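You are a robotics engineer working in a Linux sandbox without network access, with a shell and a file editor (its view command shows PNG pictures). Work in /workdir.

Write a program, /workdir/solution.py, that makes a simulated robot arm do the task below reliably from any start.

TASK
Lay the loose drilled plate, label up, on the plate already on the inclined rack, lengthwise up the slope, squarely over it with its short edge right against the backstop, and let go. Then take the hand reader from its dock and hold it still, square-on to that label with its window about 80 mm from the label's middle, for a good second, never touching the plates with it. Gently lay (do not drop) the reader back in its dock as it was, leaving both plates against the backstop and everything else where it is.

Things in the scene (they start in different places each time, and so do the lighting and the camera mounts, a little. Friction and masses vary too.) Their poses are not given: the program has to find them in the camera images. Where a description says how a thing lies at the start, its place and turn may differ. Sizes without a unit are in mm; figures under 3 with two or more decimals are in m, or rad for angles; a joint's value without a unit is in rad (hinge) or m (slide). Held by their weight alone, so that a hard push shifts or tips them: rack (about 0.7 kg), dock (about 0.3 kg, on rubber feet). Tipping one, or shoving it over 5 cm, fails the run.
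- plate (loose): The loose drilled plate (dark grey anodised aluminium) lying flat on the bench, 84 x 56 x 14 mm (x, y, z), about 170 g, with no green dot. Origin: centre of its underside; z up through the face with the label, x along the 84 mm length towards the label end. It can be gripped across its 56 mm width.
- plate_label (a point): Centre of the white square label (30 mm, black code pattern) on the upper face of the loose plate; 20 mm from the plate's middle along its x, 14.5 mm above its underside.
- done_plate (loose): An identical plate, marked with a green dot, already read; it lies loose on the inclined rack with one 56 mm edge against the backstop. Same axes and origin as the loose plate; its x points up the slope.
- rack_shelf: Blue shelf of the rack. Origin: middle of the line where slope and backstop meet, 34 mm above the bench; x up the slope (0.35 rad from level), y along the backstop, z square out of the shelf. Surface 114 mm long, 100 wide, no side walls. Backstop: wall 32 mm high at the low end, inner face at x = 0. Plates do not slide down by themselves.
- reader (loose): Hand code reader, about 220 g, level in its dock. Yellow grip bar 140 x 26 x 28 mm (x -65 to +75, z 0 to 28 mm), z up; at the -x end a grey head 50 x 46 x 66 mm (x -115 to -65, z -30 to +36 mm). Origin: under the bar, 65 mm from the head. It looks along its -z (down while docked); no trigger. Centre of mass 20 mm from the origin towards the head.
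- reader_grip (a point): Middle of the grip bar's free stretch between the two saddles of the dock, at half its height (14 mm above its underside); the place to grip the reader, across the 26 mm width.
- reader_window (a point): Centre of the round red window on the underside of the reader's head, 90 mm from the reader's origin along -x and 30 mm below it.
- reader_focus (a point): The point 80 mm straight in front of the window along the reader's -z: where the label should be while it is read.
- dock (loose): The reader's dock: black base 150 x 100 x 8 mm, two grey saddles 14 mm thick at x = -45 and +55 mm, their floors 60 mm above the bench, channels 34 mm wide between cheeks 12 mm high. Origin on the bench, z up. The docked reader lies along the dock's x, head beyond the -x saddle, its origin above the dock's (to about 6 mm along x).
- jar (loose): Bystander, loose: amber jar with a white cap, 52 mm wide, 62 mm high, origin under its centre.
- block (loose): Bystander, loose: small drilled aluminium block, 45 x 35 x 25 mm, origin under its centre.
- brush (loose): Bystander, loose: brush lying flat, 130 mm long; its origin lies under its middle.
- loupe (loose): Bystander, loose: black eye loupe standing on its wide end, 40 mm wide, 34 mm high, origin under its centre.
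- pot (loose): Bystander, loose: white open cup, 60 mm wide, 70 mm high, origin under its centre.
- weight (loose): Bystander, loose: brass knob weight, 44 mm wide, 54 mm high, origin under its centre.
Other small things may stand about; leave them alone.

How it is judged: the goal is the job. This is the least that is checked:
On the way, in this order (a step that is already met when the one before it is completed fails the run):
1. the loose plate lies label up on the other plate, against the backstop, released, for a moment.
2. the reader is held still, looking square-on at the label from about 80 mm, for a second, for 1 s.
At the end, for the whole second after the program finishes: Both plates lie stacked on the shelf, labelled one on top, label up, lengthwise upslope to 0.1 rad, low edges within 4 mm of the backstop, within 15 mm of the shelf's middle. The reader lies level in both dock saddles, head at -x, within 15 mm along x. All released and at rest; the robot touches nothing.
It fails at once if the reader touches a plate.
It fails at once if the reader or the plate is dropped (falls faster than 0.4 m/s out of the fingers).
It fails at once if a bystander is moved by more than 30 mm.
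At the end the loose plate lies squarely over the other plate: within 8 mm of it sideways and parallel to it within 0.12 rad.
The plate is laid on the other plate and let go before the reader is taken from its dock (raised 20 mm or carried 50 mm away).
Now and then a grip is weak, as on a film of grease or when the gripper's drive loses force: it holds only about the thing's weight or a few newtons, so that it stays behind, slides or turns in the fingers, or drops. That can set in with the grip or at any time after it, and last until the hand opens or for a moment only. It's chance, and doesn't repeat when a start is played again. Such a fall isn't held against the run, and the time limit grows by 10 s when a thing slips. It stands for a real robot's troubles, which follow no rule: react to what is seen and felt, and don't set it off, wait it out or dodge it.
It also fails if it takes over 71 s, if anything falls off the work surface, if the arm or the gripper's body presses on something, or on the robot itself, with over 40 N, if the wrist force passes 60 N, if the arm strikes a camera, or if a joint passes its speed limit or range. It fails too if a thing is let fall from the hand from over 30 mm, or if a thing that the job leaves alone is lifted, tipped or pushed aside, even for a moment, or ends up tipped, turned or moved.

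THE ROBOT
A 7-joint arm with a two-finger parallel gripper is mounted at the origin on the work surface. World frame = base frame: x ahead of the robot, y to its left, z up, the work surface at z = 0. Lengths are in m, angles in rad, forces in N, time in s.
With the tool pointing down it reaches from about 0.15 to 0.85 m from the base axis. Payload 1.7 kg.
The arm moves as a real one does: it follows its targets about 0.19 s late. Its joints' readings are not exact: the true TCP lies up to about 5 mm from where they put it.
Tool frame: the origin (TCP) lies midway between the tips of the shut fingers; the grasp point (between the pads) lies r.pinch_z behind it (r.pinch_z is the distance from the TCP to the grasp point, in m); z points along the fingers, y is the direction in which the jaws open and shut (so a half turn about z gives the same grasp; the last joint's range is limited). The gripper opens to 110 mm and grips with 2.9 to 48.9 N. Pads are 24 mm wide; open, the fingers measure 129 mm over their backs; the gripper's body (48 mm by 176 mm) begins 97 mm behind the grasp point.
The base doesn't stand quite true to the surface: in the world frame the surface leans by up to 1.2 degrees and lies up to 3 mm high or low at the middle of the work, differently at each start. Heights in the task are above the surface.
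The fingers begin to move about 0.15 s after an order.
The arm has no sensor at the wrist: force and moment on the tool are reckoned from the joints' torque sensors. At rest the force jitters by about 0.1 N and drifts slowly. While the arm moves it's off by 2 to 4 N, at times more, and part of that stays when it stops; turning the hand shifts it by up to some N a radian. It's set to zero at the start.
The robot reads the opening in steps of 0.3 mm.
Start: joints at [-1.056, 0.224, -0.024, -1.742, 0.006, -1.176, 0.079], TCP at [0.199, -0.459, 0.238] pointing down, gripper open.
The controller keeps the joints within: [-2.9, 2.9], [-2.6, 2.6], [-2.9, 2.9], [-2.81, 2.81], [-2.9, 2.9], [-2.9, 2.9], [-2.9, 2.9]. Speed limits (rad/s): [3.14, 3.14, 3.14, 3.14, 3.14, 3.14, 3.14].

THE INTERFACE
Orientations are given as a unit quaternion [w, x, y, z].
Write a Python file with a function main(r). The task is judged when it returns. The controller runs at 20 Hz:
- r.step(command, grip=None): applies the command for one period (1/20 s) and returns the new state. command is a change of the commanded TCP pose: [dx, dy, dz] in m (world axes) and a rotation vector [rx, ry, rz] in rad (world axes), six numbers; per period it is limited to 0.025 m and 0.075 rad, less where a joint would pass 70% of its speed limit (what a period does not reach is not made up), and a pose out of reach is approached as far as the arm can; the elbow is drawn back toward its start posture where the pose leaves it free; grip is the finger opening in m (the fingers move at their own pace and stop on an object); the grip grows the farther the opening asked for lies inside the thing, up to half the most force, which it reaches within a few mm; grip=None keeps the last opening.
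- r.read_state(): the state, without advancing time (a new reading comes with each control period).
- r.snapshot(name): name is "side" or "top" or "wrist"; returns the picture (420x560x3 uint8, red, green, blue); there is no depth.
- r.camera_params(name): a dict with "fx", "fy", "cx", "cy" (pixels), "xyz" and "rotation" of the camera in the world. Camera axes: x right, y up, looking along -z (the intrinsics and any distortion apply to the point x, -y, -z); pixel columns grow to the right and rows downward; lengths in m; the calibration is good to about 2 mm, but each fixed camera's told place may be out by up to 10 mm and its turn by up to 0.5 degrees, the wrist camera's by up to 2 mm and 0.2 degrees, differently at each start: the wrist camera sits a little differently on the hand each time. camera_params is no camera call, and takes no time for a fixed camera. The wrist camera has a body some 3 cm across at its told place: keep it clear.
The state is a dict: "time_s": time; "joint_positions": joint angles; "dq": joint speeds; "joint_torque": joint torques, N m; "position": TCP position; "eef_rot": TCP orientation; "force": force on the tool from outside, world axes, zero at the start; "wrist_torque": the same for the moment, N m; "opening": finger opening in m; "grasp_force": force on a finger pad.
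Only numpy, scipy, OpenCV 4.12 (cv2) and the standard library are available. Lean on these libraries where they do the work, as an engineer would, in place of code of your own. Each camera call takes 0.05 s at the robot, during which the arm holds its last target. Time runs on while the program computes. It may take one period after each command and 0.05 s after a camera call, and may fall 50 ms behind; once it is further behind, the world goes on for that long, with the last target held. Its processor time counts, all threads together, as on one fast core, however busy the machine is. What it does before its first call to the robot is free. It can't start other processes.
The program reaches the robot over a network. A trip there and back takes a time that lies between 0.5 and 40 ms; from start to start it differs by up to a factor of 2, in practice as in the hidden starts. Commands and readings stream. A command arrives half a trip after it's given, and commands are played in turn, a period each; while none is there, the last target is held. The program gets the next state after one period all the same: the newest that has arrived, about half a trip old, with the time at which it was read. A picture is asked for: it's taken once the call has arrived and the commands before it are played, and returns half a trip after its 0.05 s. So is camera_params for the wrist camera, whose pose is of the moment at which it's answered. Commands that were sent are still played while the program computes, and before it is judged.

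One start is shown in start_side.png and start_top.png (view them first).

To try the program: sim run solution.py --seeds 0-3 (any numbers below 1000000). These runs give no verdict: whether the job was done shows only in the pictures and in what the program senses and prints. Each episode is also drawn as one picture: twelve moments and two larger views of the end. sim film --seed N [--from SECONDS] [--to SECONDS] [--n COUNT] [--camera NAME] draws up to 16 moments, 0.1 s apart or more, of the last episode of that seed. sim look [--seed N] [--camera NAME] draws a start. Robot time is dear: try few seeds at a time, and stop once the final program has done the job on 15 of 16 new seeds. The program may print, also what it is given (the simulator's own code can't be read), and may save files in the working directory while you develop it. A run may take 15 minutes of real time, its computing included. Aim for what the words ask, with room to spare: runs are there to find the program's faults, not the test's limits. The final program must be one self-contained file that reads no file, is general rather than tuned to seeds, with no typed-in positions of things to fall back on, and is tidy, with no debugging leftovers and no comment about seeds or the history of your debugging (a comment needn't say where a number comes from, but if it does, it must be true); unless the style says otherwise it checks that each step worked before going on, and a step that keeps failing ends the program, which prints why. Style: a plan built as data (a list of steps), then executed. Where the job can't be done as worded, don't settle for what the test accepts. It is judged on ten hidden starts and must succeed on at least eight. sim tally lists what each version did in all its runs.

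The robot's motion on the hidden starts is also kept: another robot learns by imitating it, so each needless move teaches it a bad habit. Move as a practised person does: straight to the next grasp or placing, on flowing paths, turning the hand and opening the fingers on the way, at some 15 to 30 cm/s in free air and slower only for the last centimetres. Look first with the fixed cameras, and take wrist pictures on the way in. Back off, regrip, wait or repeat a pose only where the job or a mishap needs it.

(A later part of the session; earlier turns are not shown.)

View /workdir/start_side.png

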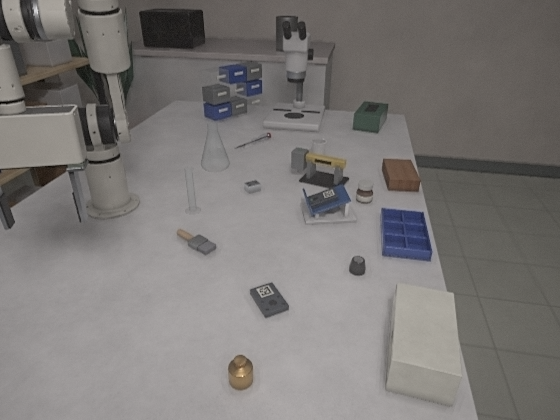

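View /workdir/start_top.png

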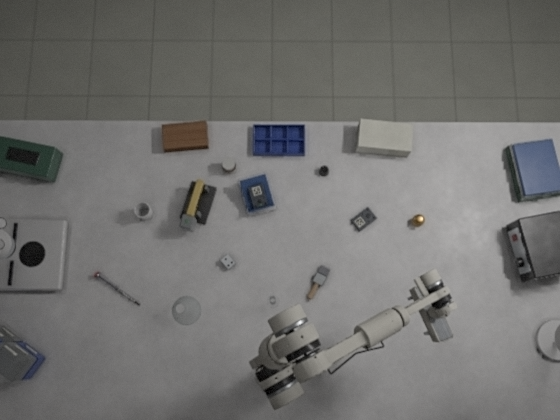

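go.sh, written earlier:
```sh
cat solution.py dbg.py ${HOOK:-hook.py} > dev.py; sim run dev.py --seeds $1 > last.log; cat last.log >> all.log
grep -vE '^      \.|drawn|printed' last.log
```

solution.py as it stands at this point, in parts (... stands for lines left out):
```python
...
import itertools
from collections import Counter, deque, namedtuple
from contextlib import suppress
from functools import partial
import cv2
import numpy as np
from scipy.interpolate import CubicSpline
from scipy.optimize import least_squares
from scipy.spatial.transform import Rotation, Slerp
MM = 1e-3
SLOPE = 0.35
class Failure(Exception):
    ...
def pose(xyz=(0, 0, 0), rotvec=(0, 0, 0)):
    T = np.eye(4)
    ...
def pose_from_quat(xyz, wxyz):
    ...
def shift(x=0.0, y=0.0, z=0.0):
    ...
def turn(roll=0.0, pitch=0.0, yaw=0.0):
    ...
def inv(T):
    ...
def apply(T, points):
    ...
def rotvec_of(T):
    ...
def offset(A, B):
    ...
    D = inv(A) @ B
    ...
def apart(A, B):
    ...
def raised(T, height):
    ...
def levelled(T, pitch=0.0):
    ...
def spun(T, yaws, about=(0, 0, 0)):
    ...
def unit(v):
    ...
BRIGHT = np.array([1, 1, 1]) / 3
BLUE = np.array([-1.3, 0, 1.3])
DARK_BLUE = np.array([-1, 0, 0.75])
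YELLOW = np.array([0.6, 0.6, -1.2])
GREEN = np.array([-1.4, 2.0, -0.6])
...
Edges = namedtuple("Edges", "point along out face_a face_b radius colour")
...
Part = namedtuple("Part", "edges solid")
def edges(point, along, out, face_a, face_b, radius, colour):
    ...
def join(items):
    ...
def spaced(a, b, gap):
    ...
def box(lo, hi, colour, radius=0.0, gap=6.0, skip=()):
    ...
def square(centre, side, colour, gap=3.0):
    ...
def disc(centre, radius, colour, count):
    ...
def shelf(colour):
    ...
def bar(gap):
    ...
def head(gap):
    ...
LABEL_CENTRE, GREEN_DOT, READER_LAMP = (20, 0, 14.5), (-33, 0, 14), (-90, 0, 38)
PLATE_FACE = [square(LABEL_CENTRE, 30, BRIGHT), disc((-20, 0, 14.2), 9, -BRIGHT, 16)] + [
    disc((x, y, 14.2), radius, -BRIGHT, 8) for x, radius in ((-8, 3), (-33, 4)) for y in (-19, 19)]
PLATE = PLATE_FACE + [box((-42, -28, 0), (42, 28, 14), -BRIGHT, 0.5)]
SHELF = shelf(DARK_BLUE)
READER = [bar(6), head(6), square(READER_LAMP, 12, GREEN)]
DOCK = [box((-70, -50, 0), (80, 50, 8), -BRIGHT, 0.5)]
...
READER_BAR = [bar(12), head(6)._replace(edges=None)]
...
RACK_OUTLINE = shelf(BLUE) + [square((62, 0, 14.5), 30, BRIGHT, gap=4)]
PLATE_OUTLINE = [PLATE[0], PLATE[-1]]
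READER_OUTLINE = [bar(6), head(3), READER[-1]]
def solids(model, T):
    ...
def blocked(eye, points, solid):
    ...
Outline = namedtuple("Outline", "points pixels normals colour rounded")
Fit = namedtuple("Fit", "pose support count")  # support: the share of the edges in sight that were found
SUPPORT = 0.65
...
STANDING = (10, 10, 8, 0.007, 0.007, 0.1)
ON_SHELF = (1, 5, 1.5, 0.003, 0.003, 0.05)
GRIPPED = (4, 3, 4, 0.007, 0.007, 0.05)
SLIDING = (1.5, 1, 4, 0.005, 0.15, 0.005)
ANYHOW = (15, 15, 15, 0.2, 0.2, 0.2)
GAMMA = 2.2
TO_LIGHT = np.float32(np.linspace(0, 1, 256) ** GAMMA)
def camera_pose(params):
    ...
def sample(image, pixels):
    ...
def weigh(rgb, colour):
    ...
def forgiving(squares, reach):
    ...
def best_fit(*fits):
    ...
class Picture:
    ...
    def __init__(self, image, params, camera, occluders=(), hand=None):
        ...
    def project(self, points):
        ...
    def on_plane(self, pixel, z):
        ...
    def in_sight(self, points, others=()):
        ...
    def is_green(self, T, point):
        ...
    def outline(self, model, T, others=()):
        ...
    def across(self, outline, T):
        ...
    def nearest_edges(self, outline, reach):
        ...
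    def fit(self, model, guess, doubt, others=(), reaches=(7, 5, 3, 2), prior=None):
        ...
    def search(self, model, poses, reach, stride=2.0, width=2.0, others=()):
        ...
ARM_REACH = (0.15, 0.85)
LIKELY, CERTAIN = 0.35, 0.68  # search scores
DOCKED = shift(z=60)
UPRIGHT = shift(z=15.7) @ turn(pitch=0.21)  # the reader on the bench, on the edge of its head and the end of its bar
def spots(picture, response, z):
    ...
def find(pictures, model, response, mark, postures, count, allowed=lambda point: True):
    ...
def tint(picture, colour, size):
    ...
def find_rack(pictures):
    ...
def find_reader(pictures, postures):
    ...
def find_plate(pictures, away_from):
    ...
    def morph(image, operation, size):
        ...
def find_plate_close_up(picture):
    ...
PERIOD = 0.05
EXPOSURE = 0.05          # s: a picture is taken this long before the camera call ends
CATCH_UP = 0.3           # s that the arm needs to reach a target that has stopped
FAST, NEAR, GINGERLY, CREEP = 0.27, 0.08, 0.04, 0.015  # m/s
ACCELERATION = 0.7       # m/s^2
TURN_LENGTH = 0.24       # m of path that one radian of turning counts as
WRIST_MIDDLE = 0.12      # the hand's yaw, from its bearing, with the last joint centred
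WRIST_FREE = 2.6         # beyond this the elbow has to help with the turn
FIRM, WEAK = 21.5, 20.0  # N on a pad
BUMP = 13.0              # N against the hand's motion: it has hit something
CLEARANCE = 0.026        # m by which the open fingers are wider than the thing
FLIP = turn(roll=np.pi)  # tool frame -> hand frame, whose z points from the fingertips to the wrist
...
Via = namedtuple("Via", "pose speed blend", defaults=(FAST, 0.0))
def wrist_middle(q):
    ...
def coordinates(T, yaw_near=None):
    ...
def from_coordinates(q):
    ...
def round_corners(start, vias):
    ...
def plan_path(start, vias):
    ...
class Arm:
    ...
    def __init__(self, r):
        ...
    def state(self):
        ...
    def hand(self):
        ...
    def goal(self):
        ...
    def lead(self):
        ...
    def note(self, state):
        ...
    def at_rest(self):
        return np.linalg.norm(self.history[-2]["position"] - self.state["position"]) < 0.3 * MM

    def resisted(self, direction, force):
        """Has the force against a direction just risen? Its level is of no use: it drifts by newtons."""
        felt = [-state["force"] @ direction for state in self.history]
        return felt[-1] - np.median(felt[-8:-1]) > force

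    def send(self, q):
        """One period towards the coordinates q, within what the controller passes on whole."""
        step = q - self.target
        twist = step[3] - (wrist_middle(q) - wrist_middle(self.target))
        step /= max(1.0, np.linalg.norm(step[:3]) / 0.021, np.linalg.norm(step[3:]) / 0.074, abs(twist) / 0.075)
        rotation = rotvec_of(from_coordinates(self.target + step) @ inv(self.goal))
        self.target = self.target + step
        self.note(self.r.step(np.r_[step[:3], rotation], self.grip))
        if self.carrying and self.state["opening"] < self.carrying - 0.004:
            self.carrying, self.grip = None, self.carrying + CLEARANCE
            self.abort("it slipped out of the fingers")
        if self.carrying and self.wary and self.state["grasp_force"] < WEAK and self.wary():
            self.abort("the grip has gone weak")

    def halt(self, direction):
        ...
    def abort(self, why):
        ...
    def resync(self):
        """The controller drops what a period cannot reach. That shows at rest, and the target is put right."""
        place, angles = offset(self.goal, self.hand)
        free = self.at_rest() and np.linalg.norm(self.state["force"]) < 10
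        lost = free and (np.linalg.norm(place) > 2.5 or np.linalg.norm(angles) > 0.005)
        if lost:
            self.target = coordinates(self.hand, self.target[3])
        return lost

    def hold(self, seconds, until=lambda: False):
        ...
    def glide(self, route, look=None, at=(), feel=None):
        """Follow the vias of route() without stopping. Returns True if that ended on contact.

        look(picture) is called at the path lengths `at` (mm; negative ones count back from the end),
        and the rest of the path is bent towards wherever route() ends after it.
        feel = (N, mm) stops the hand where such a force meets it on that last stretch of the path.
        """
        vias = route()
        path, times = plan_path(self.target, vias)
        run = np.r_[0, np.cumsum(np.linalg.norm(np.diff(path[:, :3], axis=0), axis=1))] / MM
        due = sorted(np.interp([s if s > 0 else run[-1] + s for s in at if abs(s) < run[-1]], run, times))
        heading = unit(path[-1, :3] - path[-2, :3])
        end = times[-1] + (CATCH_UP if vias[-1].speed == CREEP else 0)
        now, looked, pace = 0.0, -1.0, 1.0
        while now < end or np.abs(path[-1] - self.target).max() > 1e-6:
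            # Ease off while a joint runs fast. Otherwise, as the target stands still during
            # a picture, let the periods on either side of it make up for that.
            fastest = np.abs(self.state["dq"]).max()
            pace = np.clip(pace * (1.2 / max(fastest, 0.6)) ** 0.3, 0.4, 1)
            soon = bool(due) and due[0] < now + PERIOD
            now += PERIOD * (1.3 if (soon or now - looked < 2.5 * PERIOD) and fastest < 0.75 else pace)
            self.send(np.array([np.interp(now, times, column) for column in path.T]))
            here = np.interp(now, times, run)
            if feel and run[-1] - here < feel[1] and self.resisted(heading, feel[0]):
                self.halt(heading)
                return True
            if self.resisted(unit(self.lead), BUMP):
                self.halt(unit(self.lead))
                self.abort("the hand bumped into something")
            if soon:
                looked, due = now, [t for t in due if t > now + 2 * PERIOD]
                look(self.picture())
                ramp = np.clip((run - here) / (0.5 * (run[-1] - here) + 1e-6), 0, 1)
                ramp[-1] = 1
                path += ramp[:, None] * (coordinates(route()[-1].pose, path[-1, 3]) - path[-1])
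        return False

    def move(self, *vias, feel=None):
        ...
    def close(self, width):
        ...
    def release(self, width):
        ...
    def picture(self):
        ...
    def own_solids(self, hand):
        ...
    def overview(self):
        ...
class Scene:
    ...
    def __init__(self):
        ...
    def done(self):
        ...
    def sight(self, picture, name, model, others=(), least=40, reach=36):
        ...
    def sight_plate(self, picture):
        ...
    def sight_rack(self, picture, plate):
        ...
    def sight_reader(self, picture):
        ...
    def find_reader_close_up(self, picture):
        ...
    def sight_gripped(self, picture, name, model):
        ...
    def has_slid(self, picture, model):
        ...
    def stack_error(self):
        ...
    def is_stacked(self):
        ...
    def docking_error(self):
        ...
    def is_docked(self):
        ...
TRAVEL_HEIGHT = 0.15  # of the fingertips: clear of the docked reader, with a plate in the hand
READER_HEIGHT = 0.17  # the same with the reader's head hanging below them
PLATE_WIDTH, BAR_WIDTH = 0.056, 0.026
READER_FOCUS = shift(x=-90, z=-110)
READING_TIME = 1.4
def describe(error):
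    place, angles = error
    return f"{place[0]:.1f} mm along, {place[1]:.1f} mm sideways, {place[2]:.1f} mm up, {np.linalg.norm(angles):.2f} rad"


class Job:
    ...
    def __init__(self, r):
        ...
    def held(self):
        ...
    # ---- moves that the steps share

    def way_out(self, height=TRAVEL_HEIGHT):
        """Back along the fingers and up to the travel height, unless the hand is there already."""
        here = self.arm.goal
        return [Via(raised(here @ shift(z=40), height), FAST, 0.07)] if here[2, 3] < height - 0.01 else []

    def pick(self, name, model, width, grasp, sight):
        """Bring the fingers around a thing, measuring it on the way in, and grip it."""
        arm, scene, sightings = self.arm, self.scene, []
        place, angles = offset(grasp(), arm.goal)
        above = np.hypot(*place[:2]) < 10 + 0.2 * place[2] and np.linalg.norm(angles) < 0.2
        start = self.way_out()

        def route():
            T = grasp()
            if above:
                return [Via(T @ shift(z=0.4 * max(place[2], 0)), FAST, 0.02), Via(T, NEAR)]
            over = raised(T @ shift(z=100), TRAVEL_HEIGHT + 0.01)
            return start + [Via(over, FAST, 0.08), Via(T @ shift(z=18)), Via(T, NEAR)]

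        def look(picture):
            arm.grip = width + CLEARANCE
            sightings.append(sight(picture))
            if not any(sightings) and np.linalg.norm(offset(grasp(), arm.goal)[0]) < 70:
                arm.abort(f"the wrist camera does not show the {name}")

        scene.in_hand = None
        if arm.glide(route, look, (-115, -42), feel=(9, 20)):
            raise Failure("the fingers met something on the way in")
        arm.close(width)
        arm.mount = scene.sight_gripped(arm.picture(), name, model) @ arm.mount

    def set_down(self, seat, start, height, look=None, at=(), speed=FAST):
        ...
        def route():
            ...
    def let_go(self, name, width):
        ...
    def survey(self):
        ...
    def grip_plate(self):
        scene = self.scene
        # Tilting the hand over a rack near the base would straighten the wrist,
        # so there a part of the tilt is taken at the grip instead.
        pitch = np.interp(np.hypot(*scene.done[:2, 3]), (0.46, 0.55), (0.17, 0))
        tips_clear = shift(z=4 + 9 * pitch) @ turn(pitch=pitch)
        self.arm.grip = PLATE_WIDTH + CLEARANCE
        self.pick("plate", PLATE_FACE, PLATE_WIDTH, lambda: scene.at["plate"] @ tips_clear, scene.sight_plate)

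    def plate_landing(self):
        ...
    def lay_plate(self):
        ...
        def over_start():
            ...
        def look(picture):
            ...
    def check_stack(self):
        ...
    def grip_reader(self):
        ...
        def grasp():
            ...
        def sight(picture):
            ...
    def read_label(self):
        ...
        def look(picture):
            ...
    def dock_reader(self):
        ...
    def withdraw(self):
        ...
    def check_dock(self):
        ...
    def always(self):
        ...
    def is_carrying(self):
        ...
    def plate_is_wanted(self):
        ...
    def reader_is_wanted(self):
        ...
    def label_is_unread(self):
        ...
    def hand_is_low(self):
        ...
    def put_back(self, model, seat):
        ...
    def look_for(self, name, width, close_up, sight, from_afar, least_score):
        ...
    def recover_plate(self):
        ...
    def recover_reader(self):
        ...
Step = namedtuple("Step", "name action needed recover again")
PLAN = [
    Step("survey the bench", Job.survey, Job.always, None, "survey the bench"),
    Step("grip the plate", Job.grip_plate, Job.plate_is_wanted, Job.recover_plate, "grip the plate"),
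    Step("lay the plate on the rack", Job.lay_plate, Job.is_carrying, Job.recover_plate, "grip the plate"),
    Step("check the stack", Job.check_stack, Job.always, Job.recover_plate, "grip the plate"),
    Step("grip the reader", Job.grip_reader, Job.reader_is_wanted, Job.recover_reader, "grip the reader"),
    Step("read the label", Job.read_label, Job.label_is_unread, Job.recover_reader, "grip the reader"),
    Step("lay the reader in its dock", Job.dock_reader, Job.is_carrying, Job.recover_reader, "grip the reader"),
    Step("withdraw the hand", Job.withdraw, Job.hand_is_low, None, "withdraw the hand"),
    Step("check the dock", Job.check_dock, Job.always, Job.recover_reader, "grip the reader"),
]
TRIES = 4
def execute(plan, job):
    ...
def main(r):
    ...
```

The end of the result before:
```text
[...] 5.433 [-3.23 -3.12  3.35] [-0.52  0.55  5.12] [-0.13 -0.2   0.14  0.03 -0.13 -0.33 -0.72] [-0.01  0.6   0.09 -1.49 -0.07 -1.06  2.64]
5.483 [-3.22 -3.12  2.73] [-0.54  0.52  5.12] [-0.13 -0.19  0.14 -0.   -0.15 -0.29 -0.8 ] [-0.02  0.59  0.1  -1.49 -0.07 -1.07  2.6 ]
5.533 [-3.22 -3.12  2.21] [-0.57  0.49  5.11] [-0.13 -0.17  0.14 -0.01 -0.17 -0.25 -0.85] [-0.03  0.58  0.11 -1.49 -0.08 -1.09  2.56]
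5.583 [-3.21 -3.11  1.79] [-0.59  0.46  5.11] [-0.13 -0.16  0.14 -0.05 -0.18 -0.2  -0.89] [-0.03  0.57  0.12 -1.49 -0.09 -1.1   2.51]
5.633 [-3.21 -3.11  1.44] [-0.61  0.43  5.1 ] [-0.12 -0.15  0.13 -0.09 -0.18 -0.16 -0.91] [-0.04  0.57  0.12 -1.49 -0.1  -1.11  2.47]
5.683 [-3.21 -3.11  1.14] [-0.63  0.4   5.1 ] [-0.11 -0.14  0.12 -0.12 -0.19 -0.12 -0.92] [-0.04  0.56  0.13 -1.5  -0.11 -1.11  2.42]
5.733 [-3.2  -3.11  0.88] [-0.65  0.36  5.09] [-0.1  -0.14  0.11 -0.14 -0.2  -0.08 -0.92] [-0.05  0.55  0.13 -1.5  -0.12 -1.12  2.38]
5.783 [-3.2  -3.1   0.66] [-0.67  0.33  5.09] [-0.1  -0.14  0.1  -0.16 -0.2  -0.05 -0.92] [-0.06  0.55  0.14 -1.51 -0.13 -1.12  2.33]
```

```bash
cd /workdir && ls -t data/r_* | head -30; cat > a6.py <<'E'
import pickle,sys,numpy as np
from solution import *
np.set_printoptions(precision=2,suppress=True,linewidth=200)
for k in sys.argv[1:]:
    d=pickle.load(open(k,'rb'))
    if len(d['cams'])!=len(d['pics']): print(k,'skip',len(d['cams']),len(d['pics'])); continue
    P=[Picture(p[1],*c) for p,c in zip(d['pics'][:5],d['cams'][:5])]
    T=find_plate_close_up(P[3])
    if T is None: print(k,'none'); continue
    T=levelled(T)
    zs=[]
    for p in P[2:5]:
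        s=p.search(PLATE_FACE,[T@shift(z=z) for z in (0,-3,3,-6,6)],8)[1]
        f=p.fit(PLATE_FACE,s,STANDING,prior=T); zs.append(f.pose[:3,3]*1000)
    ts=np.array([s['time_s'] for c,g,s in d['log']]); gaps=np.diff(ts)
    t4=d['pics'][4][2]; 
    print(k[7:-4].ljust(12),'lat %.0f'%((np.median(gaps[gaps>.07])-.1)*1000),zs[0]-zs[2],zs[1]-zs[2],'tip above plate origin %.1f'%(t4['position'][2]*1000-zs[2][2]),'F',t4['force'], [round(p[2]['time_s'],3) for p in d['pics'][2:5]])
E
python3 a6.py $(ls -t data/r_* | head -30)
```

```text
data/r_100982_489.pkl
data/r_125299_438.pkl
data/r_75851_445.pkl
data/r_101993_435.pkl
data/r_97338_404.pkl
data/r_119570_353.pkl
data/r_113662_478.pkl
data/r_83911_470.pkl
data/r_103945_499.pkl
data/r_156103_439.pkl
data/r_92137_541.pkl
data/r_154447_549.pkl
data/r_76481_520.pkl
data/r_170289_437.pkl
data/r_145691_517.pkl
data/r_150710_448.pkl
data/r_97518_448.pkl
data/r_130347_392.pkl
data/r_131095_339.pkl
data/r_87003_403.pkl
data/r_77903.pkl
data/r_169728.pkl
data/r_109327.pkl
data/r_128913.pkl
data/r_114740.pkl
data/r_87003.pkl
data/r_137301.pkl
data/r_125114.pkl
100982_489   lat 33 [ 0.88  4.28 -0.41] [ 0.14  3.11 -4.01] tip above plate origin 2.0 F [-0.49 -3.29  6.7 ] [3.183, 3.567, 4.5]
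125299_438   lat 33 [1.35 0.87 0.17] [ 1.29  0.83 -3.29] tip above plate origin 1.3 F [-4.18 -2.14  8.16] [2.942, 3.225, 4.208]
75851_445    lat 33 [0.03 1.14 0.69] [-0.85  0.42  2.19] tip above plate origin 7.8 F [-6.25  2.    5.16] [4.1, 4.425, 5.358]
101993_435   lat 33 [-0.38 -0.32 -0.03] [-1.16 -1.    2.03] tip above plate origin 7.7 F [-0.26 -0.5   4.68] [3.433, 3.758, 4.692]
97338_404    lat 25 [-0.61  0.25  1.82] [-0.36  0.36  0.77] tip above plate origin 5.8 F [ 1.18 -1.98  5.19] [3.725, 4.05, 4.983]
119570_353   lat 33 [ 0.58  2.54 -1.58] [-0.21  1.37 -2.29] tip above plate origin 2.6 F [-2.54  3.5   4.5 ] [3.892, 4.225, 5.158]
113662_478   lat 33 [0.55 1.64 0.19] [0.26 0.19 0.68] tip above plate origin 4.5 F [-0.49  0.47  2.11] [4.192, 4.517, 5.45]
83911_470    lat 33 [0.04 0.5  0.88] [0.09 0.36 0.19] tip above plate origin 4.5 F [-0.13 -2.97  4.21] [4.158, 4.5, 5.433]
103945_499   lat 29 [2.09 1.51 0.41] [1.38 0.04 0.61] tip above plate origin 4.7 F [-1.74 -0.19  2.81] [3.225, 3.55, 4.475]
156103_439   lat 33 [ 1.14  2.41 -1.36] [ 0.87  0.42 -2.45] tip above plate origin 2.8 F [-2.51  0.89  4.58] [3.242, 3.575, 4.5]
92137_541    lat 25 [-0.25  3.94  2.12] [-0.15  2.31 -4.39] tip above plate origin 2.8 F [ 1.53 -1.15  9.52] [3.125, 3.525, 4.45]
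154447_549   lat 33 [2.5  0.07 6.73] [ 0.87  0.39 -1.69] tip above plate origin 2.7 F [-0.03  1.98  3.66] [3.192, 3.575, 4.508]
76481_520    lat 33 [ 1.1   1.98 -1.66] [ 0.18  0.35 -2.27] tip above plate origin 2.6 F [-1.53 -2.94  2.26] [3.733, 4.067, 5.0]
170289_437   lat 33 [ 0.35 -0.65  0.29] [ 0.11 -1.09 -0.08] tip above plate origin 4.4 F [-0.8  -1.84  1.35] [4.092, 4.475, 5.358]
145691_517   lat 33 [ 0.84  3.04 -1.7 ] [-0.64  0.65 -3.88] tip above plate origin 1.8 F [-3.79  1.39  1.65] [4.183, 4.517, 5.45]
150710_448   lat 42 [-0.29  0.97  0.58] [-0.28  0.77 -2.52] tip above plate origin 3.0 F [-1.29  3.41  4.98] [3.267, 3.617, 4.558]
97518_448    lat 25 [1.15 0.76 0.76] [-0.28 -0.44 -1.21] tip above plate origin 3.0 F [-0.12 -0.51  5.93] [3.008, 3.383, 4.308]
130347_392   lat 33 [0.49 0.86 0.78] [-0.28 -0.37  0.48] tip above plate origin 4.2 F [ 0.6  -0.23  4.84] [3.617, 3.942, 4.825]
131095_339   lat 25 [ 1.99 -0.3   0.36] [ 0.92 -0.79 -0.95] tip above plate origin 5.1 F [-0.4  -1.97  5.8 ] [2.575, 3.0, 3.875]
87003_403    lat 33 [0.5  0.49 1.23] [0.47 0.16 0.72] tip above plate origin 5.2 F [-0.87 -0.84  1.08] [3.983, 4.367, 5.258]
77903        lat 25 [0.65 2.16 0.35] [-0.21  0.62 -1.38] tip above plate origin 3.0 F [-1.4  -2.34  6.01] [3.942, 4.325, 5.208]
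169728       lat 33 [ 0.9   0.95 -1.89] [ 0.12 -0.23 -0.87] tip above plate origin 4.8 F [-3.1  -4.81  3.2 ] [4.025, 4.35, 5.283]
109327       lat 33 [-0.2  -0.22  0.41] [-0.16 -0.09 -1.49] tip above plate origin 2.7 F [-2.15  0.18  2.55] [4.083, 4.417, 5.35]
128913       lat 33 [ 1.56  1.01 -0.02] [ 0.18 -0.09  0.76] tip above plate origin 5.1 F [1.77 1.47 5.69] [2.6, 2.925, 3.858]
114740       lat 33 [ 0.11  0.39 -0.85] [-1.03 -1.06 -2.57] tip above plate origin 2.8 F [ 1.97 -1.26  7.25] [3.842, 4.225, 5.108]
87003        lat 33 [0.15 0.1  2.08] [0.27 0.18 0.76] tip above plate origin 5.3 F [-0.8  -0.77  1.09] [4.008, 4.342, 5.283]
137301       lat 33 [ 0.53 -0.45 -2.79] [ 1.59 -0.32 -0.79] tip above plate origin 14.0 F [-1.12 -0.7  -2.76] [4.467, 5.4, 5.783]
data/r_125114.pkl none
```

```bash
cd /workdir && grep -nE "RESYNC|^seed [0-9]+: ran|peaks" all.log | cut -c1-170 | tail -130 | grep -B2 RESYNC; grep -cE "plate False" all.log; grep -E "plate False|reader False" all.log | tail; sim tally | tail -30
```

```text
1001:seed 102: ran (28.55 s, 0.99 s of it while the program computed)
1002:  peaks (forces smoothed over 0.04 s; joint_speed as a share of its limit): {'wrist_N': 56.39, 'joint_speed': 0.34}
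1047:    RESYNC [ -2.151 -10.168   3.054] [-0.011  0.003  0.006]
--
1474:seed 122: ran (29.01 s, 0.39 s of it while the program computed)
1475:  peaks (forces smoothed over 0.04 s; joint_speed as a share of its limit): {'wrist_N': 15.87, 'joint_speed': 0.47}
1479:    RESYNC 4.42 [0.13  2.98  2.283] [ 0.005  0.001 -0.   ]
1501:    RESYNC 12.86 [-1.928  1.612 -1.671] [-0.005 -0.002  0.   ]
0
version 1, probe0.py: 12 runs, on seeds 0-11; peak wrist force 0 N, highest fall 0 mm, largest shift of a thing to be left alone 0 mm
version 2, probe1.py: 2 runs, on seeds 0,3; peak wrist force 1 N, highest fall 0 mm, largest shift of a thing to be left alone 0 mm
version 3, dev.py: 2 runs, on seeds 0-1; peak wrist force 13 N, highest fall 1 mm, largest shift of a thing to be left alone 0 mm
version 4, dev.py: 4 runs, on seeds 1-4; peak wrist force 29 N, highest fall 2 mm, largest shift of a thing to be left alone 0 mm
version 5, dev.py: 6 runs, on seeds 2-7; peak wrist force 0 N, highest fall 0 mm, largest shift of a thing to be left alone 0 mm
version 6, probe2.py: 28 runs, on seeds 100-127; peak wrist force 0 N, highest fall 0 mm, largest shift of a thing to be left alone 0 mm
version 7, probe2.py: 28 runs, on seeds 100-127; peak wrist force 0 N, highest fall 0 mm, largest shift of a thing to be left alone 0 mm
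version 8, dev.py: 6 runs, on seeds 2-7; peak wrist force 42 N, highest fall 1 mm, largest shift of a thing to be left alone 0 mm
version 9, dev.py: 6 runs, on seeds 3,8-9,105,116,127; peak wrist force 14 N, highest fall 0 mm, largest shift of a thing to be left alone 0 mm
version 10, dev.py: 4 runs, on seeds 10-11,100-101; peak wrist force 14 N, highest fall 115 mm, largest shift of a thing to be left alone 0 mm
version 11, dev.py: 4 runs, on seeds 102-104,106; peak wrist force 56 N, highest fall 110 mm, largest shift of a thing to be left alone 33 mm
version 12, dev.py: 6 runs, on seeds 107-110,122,126; peak wrist force 17 N, highest fall 0 mm, largest shift of a thing to be left alone 0 mm
The program as it stands hasn't run.
```

```bash
cd /workdir && python3 - <<'E'
s=open('solution.py').read()
def rep(a,b):
    global s
    assert s.count(a)==1,(a,s.count(a)); s=s.replace(a,b)
rep('''    def send(self, q):
''','''    def bumped(self):
        """A hard hit against the motion, as opposed to a lift that takes the pressure off a thing."""
        direction = unit(self.lead)
        return self.resisted(direction, BUMP) and -self.state["force"] @ direction > 0.7 * BUMP

    def send(self, q):
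''')
rep("if self.resisted(unit(self.lead), BUMP):","if self.bumped():")
rep('''        free = self.at_rest() and np.linalg.norm(self.state["force"]) < 10
        lost = free and (np.linalg.norm(place) > 2.5 or np.linalg.norm(angles) > 0.005)
''','''        give = 1 + np.linalg.norm(self.state["force"]) / 6  # a load bends the arm off its target too
        lost = self.at_rest() and (np.linalg.norm(place) > 2.5 * give or np.linalg.norm(angles) > 0.005 * give)
''')
rep("def pick(self, name, model, width, grasp, sight):","def pick(self, name, model, width, grasp, sight, at=(-115, -42)):")
rep("arm.glide(route, look, (-115, -42), feel=(9, 20))","arm.glide(route, look, at, feel=(9, 20))")
rep('''        self.pick("plate", PLATE_FACE, PLATE_WIDTH, lambda: scene.at["plate"] @ tips_clear, scene.sight_plate)
''','''        # The fingertips end just above the bench, so a last look, at low speed, settles the height.
        self.pick("plate", PLATE_FACE, PLATE_WIDTH, lambda: scene.at["plate"] @ tips_clear, scene.sight_plate,
                  at=(-115, -50, -9))
''')
rep('''    place, angles = error
    return f"{place[0]:.1f} mm along, {place[1]:.1f} mm sideways, {place[2]:.1f} mm up, {np.linalg.norm(angles):.2f} rad"
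''','''    (along, sideways, up), angles = error
    return f"{along:.1f} mm along, {sideways:.1f} mm sideways, {up:.1f} mm up, {np.linalg.norm(angles):.2f} rad"
''')
open('solution.py','w').write(s)
d=open('dbg.py').read()
if 'gripped' not in d:
    d+="_wrap(Scene, 'sight_gripped', lambda s, a, o, p: p and print('gripped', _t(), *[x.round(3) for x in offset(np.eye(4), s.in_hand)]))\n"
open('dbg.py','w').write(d)
E
bash go.sh 122,126,109; grep -E "plate True" last.log
```

```text
seed 122: ran (23.4 s, 0.3 s of it while the program computed)
  peaks (forces smoothed over 0.04 s; joint_speed as a share of its limit): {'wrist_N': 15.45, 'joint_speed': 0.47}
    gripped 4.55 [ 0.125  0.    -2.66 ] [-0.    -0.003  0.002]
    touch 9.07 [ 1.529 -0.517  0.18 ] [-0.001 -0.003  0.001]
    The plate is stacked, to within -0.1 mm along, 0.4 mm sideways, 0.4 mm up, 0.01 rad.
    gripped 13.43 [19.189  0.     8.512] [0.001 0.001 0.001]
    The reader was held on the label, to within -0.4 mm along, 0.5 mm sideways, 0.5 mm up, 0.00 rad.
    touch 20.57 [ 0.381 -0.134 -0.105] [ 0.    -0.002  0.   ]
    The reader is docked, off the dock's middle by 2.2 mm along, 0.5 mm sideways, -0.0 mm up, 0.00 rad.
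    The job is done.
    rec 100982_388
seed 126: ran (23.11 s, 0.28 s of it while the program computed)
  peaks (forces smoothed over 0.04 s; joint_speed as a share of its limit): {'wrist_N': 17.48, 'joint_speed': 0.23}
    gripped 4.22 [-0.046  0.    -2.943] [-0.001 -0.    -0.001]
    touch 7.3 [ 0.763 -0.383  1.719] [-0.001 -0.002  0.001]
    The plate is stacked, to within 0.2 mm along, -0.0 mm sideways, 0.5 mm up, 0.01 rad.
    gripped 12.07 [19.151  0.    10.042] [0.001 0.002 0.004]
    The reader was held on the label, to within -0.3 mm along, -1.5 mm sideways, 0.4 mm up, 0.00 rad.
    touch 20.27 [ 0.178 -0.521 -0.013] [-0.    -0.001  0.   ]
    The reader is docked, off the dock's middle by 4.0 mm along, -2.0 mm sideways, -0.0 mm up, 0.00 rad.
    The job is done.
    rec 125299_382
seed 109: ran (25.82 s, 0.27 s of it while the program computed)
  peaks (forces smoothed over 0.04 s; joint_speed as a share of its limit): {'wrist_N': 13.23, 'joint_speed': 0.3}
    gripped 4.72 [ 0.277  0.    -5.612] [-0.003 -0.043  0.002]
    touch 8.58 [ 0.503 -0.42  -2.116] [ 0.    -0.002 -0.   ]
    The plate is stacked, to within -0.2 mm along, -0.1 mm sideways, 0.1 mm up, 0.01 rad.
    gripped 13.71 [18.648  0.     4.624] [ 0.001 -0.002 -0.001]
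    The reader was held on the label, to within 1.2 mm along, 0.1 mm sideways, 0.1 mm up, 0.00 rad.
    touch 22.81 [ 0.259 -0.189 -0.124] [ 0.    -0.002  0.   ]
    The reader is docked, off the dock's middle by -0.5 mm along, -0.8 mm sideways, 0.0 mm up, 0.00 rad.
    The job is done.
    rec 101993_436
3 run
      . 3.2 plate True [-24.778   3.606  -2.889] [ 0.    -0.002 -0.033] (0.9, 132)
      . 3.53 plate True [ 0.601  0.62  -3.709] [0.    0.005 0.003] (0.92, 132)
      . 3.87 plate True [2.098 0.11  1.825] [-0.001 -0.002  0.002] (0.92, 132)
      . 10.25 plate True [-0.828  0.125  0.099] [-0.002  0.002 -0.004] (0.98, 88)
      . 2.93 plate True [-2.775  9.052 -1.614] [-0.001  0.001  0.03 ] (0.94, 132)
      . 3.22 plate True [ 0.244 -0.12  -2.832] [-0.001 -0.002  0.001] (0.98, 132)
      . 3.55 plate True [-0.105 -0.994  1.554] [-0.001 -0.001 -0.002] (0.97, 132)
      . 8.43 plate True [-0.206 -0.181  0.01 ] [-0.01   0.005 -0.003] (0.94, 88)
      . 3.42 plate True [ 20.559 -17.279   1.303] [-0.001  0.001  0.006] (0.85, 132)
      . 3.7 plate True [-0.545  0.927  1.607] [-0.001  0.001 -0.001] (0.92, 132)
      . 4.03 plate True [ 0.811 -0.475 -2.104] [-0.001  0.002  0.001] (0.91, 132)
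      . 9.72 plate True [-0.623  0.015 -1.065] [-0.005 -0.001 -0.   ] (0.94, 88)
```

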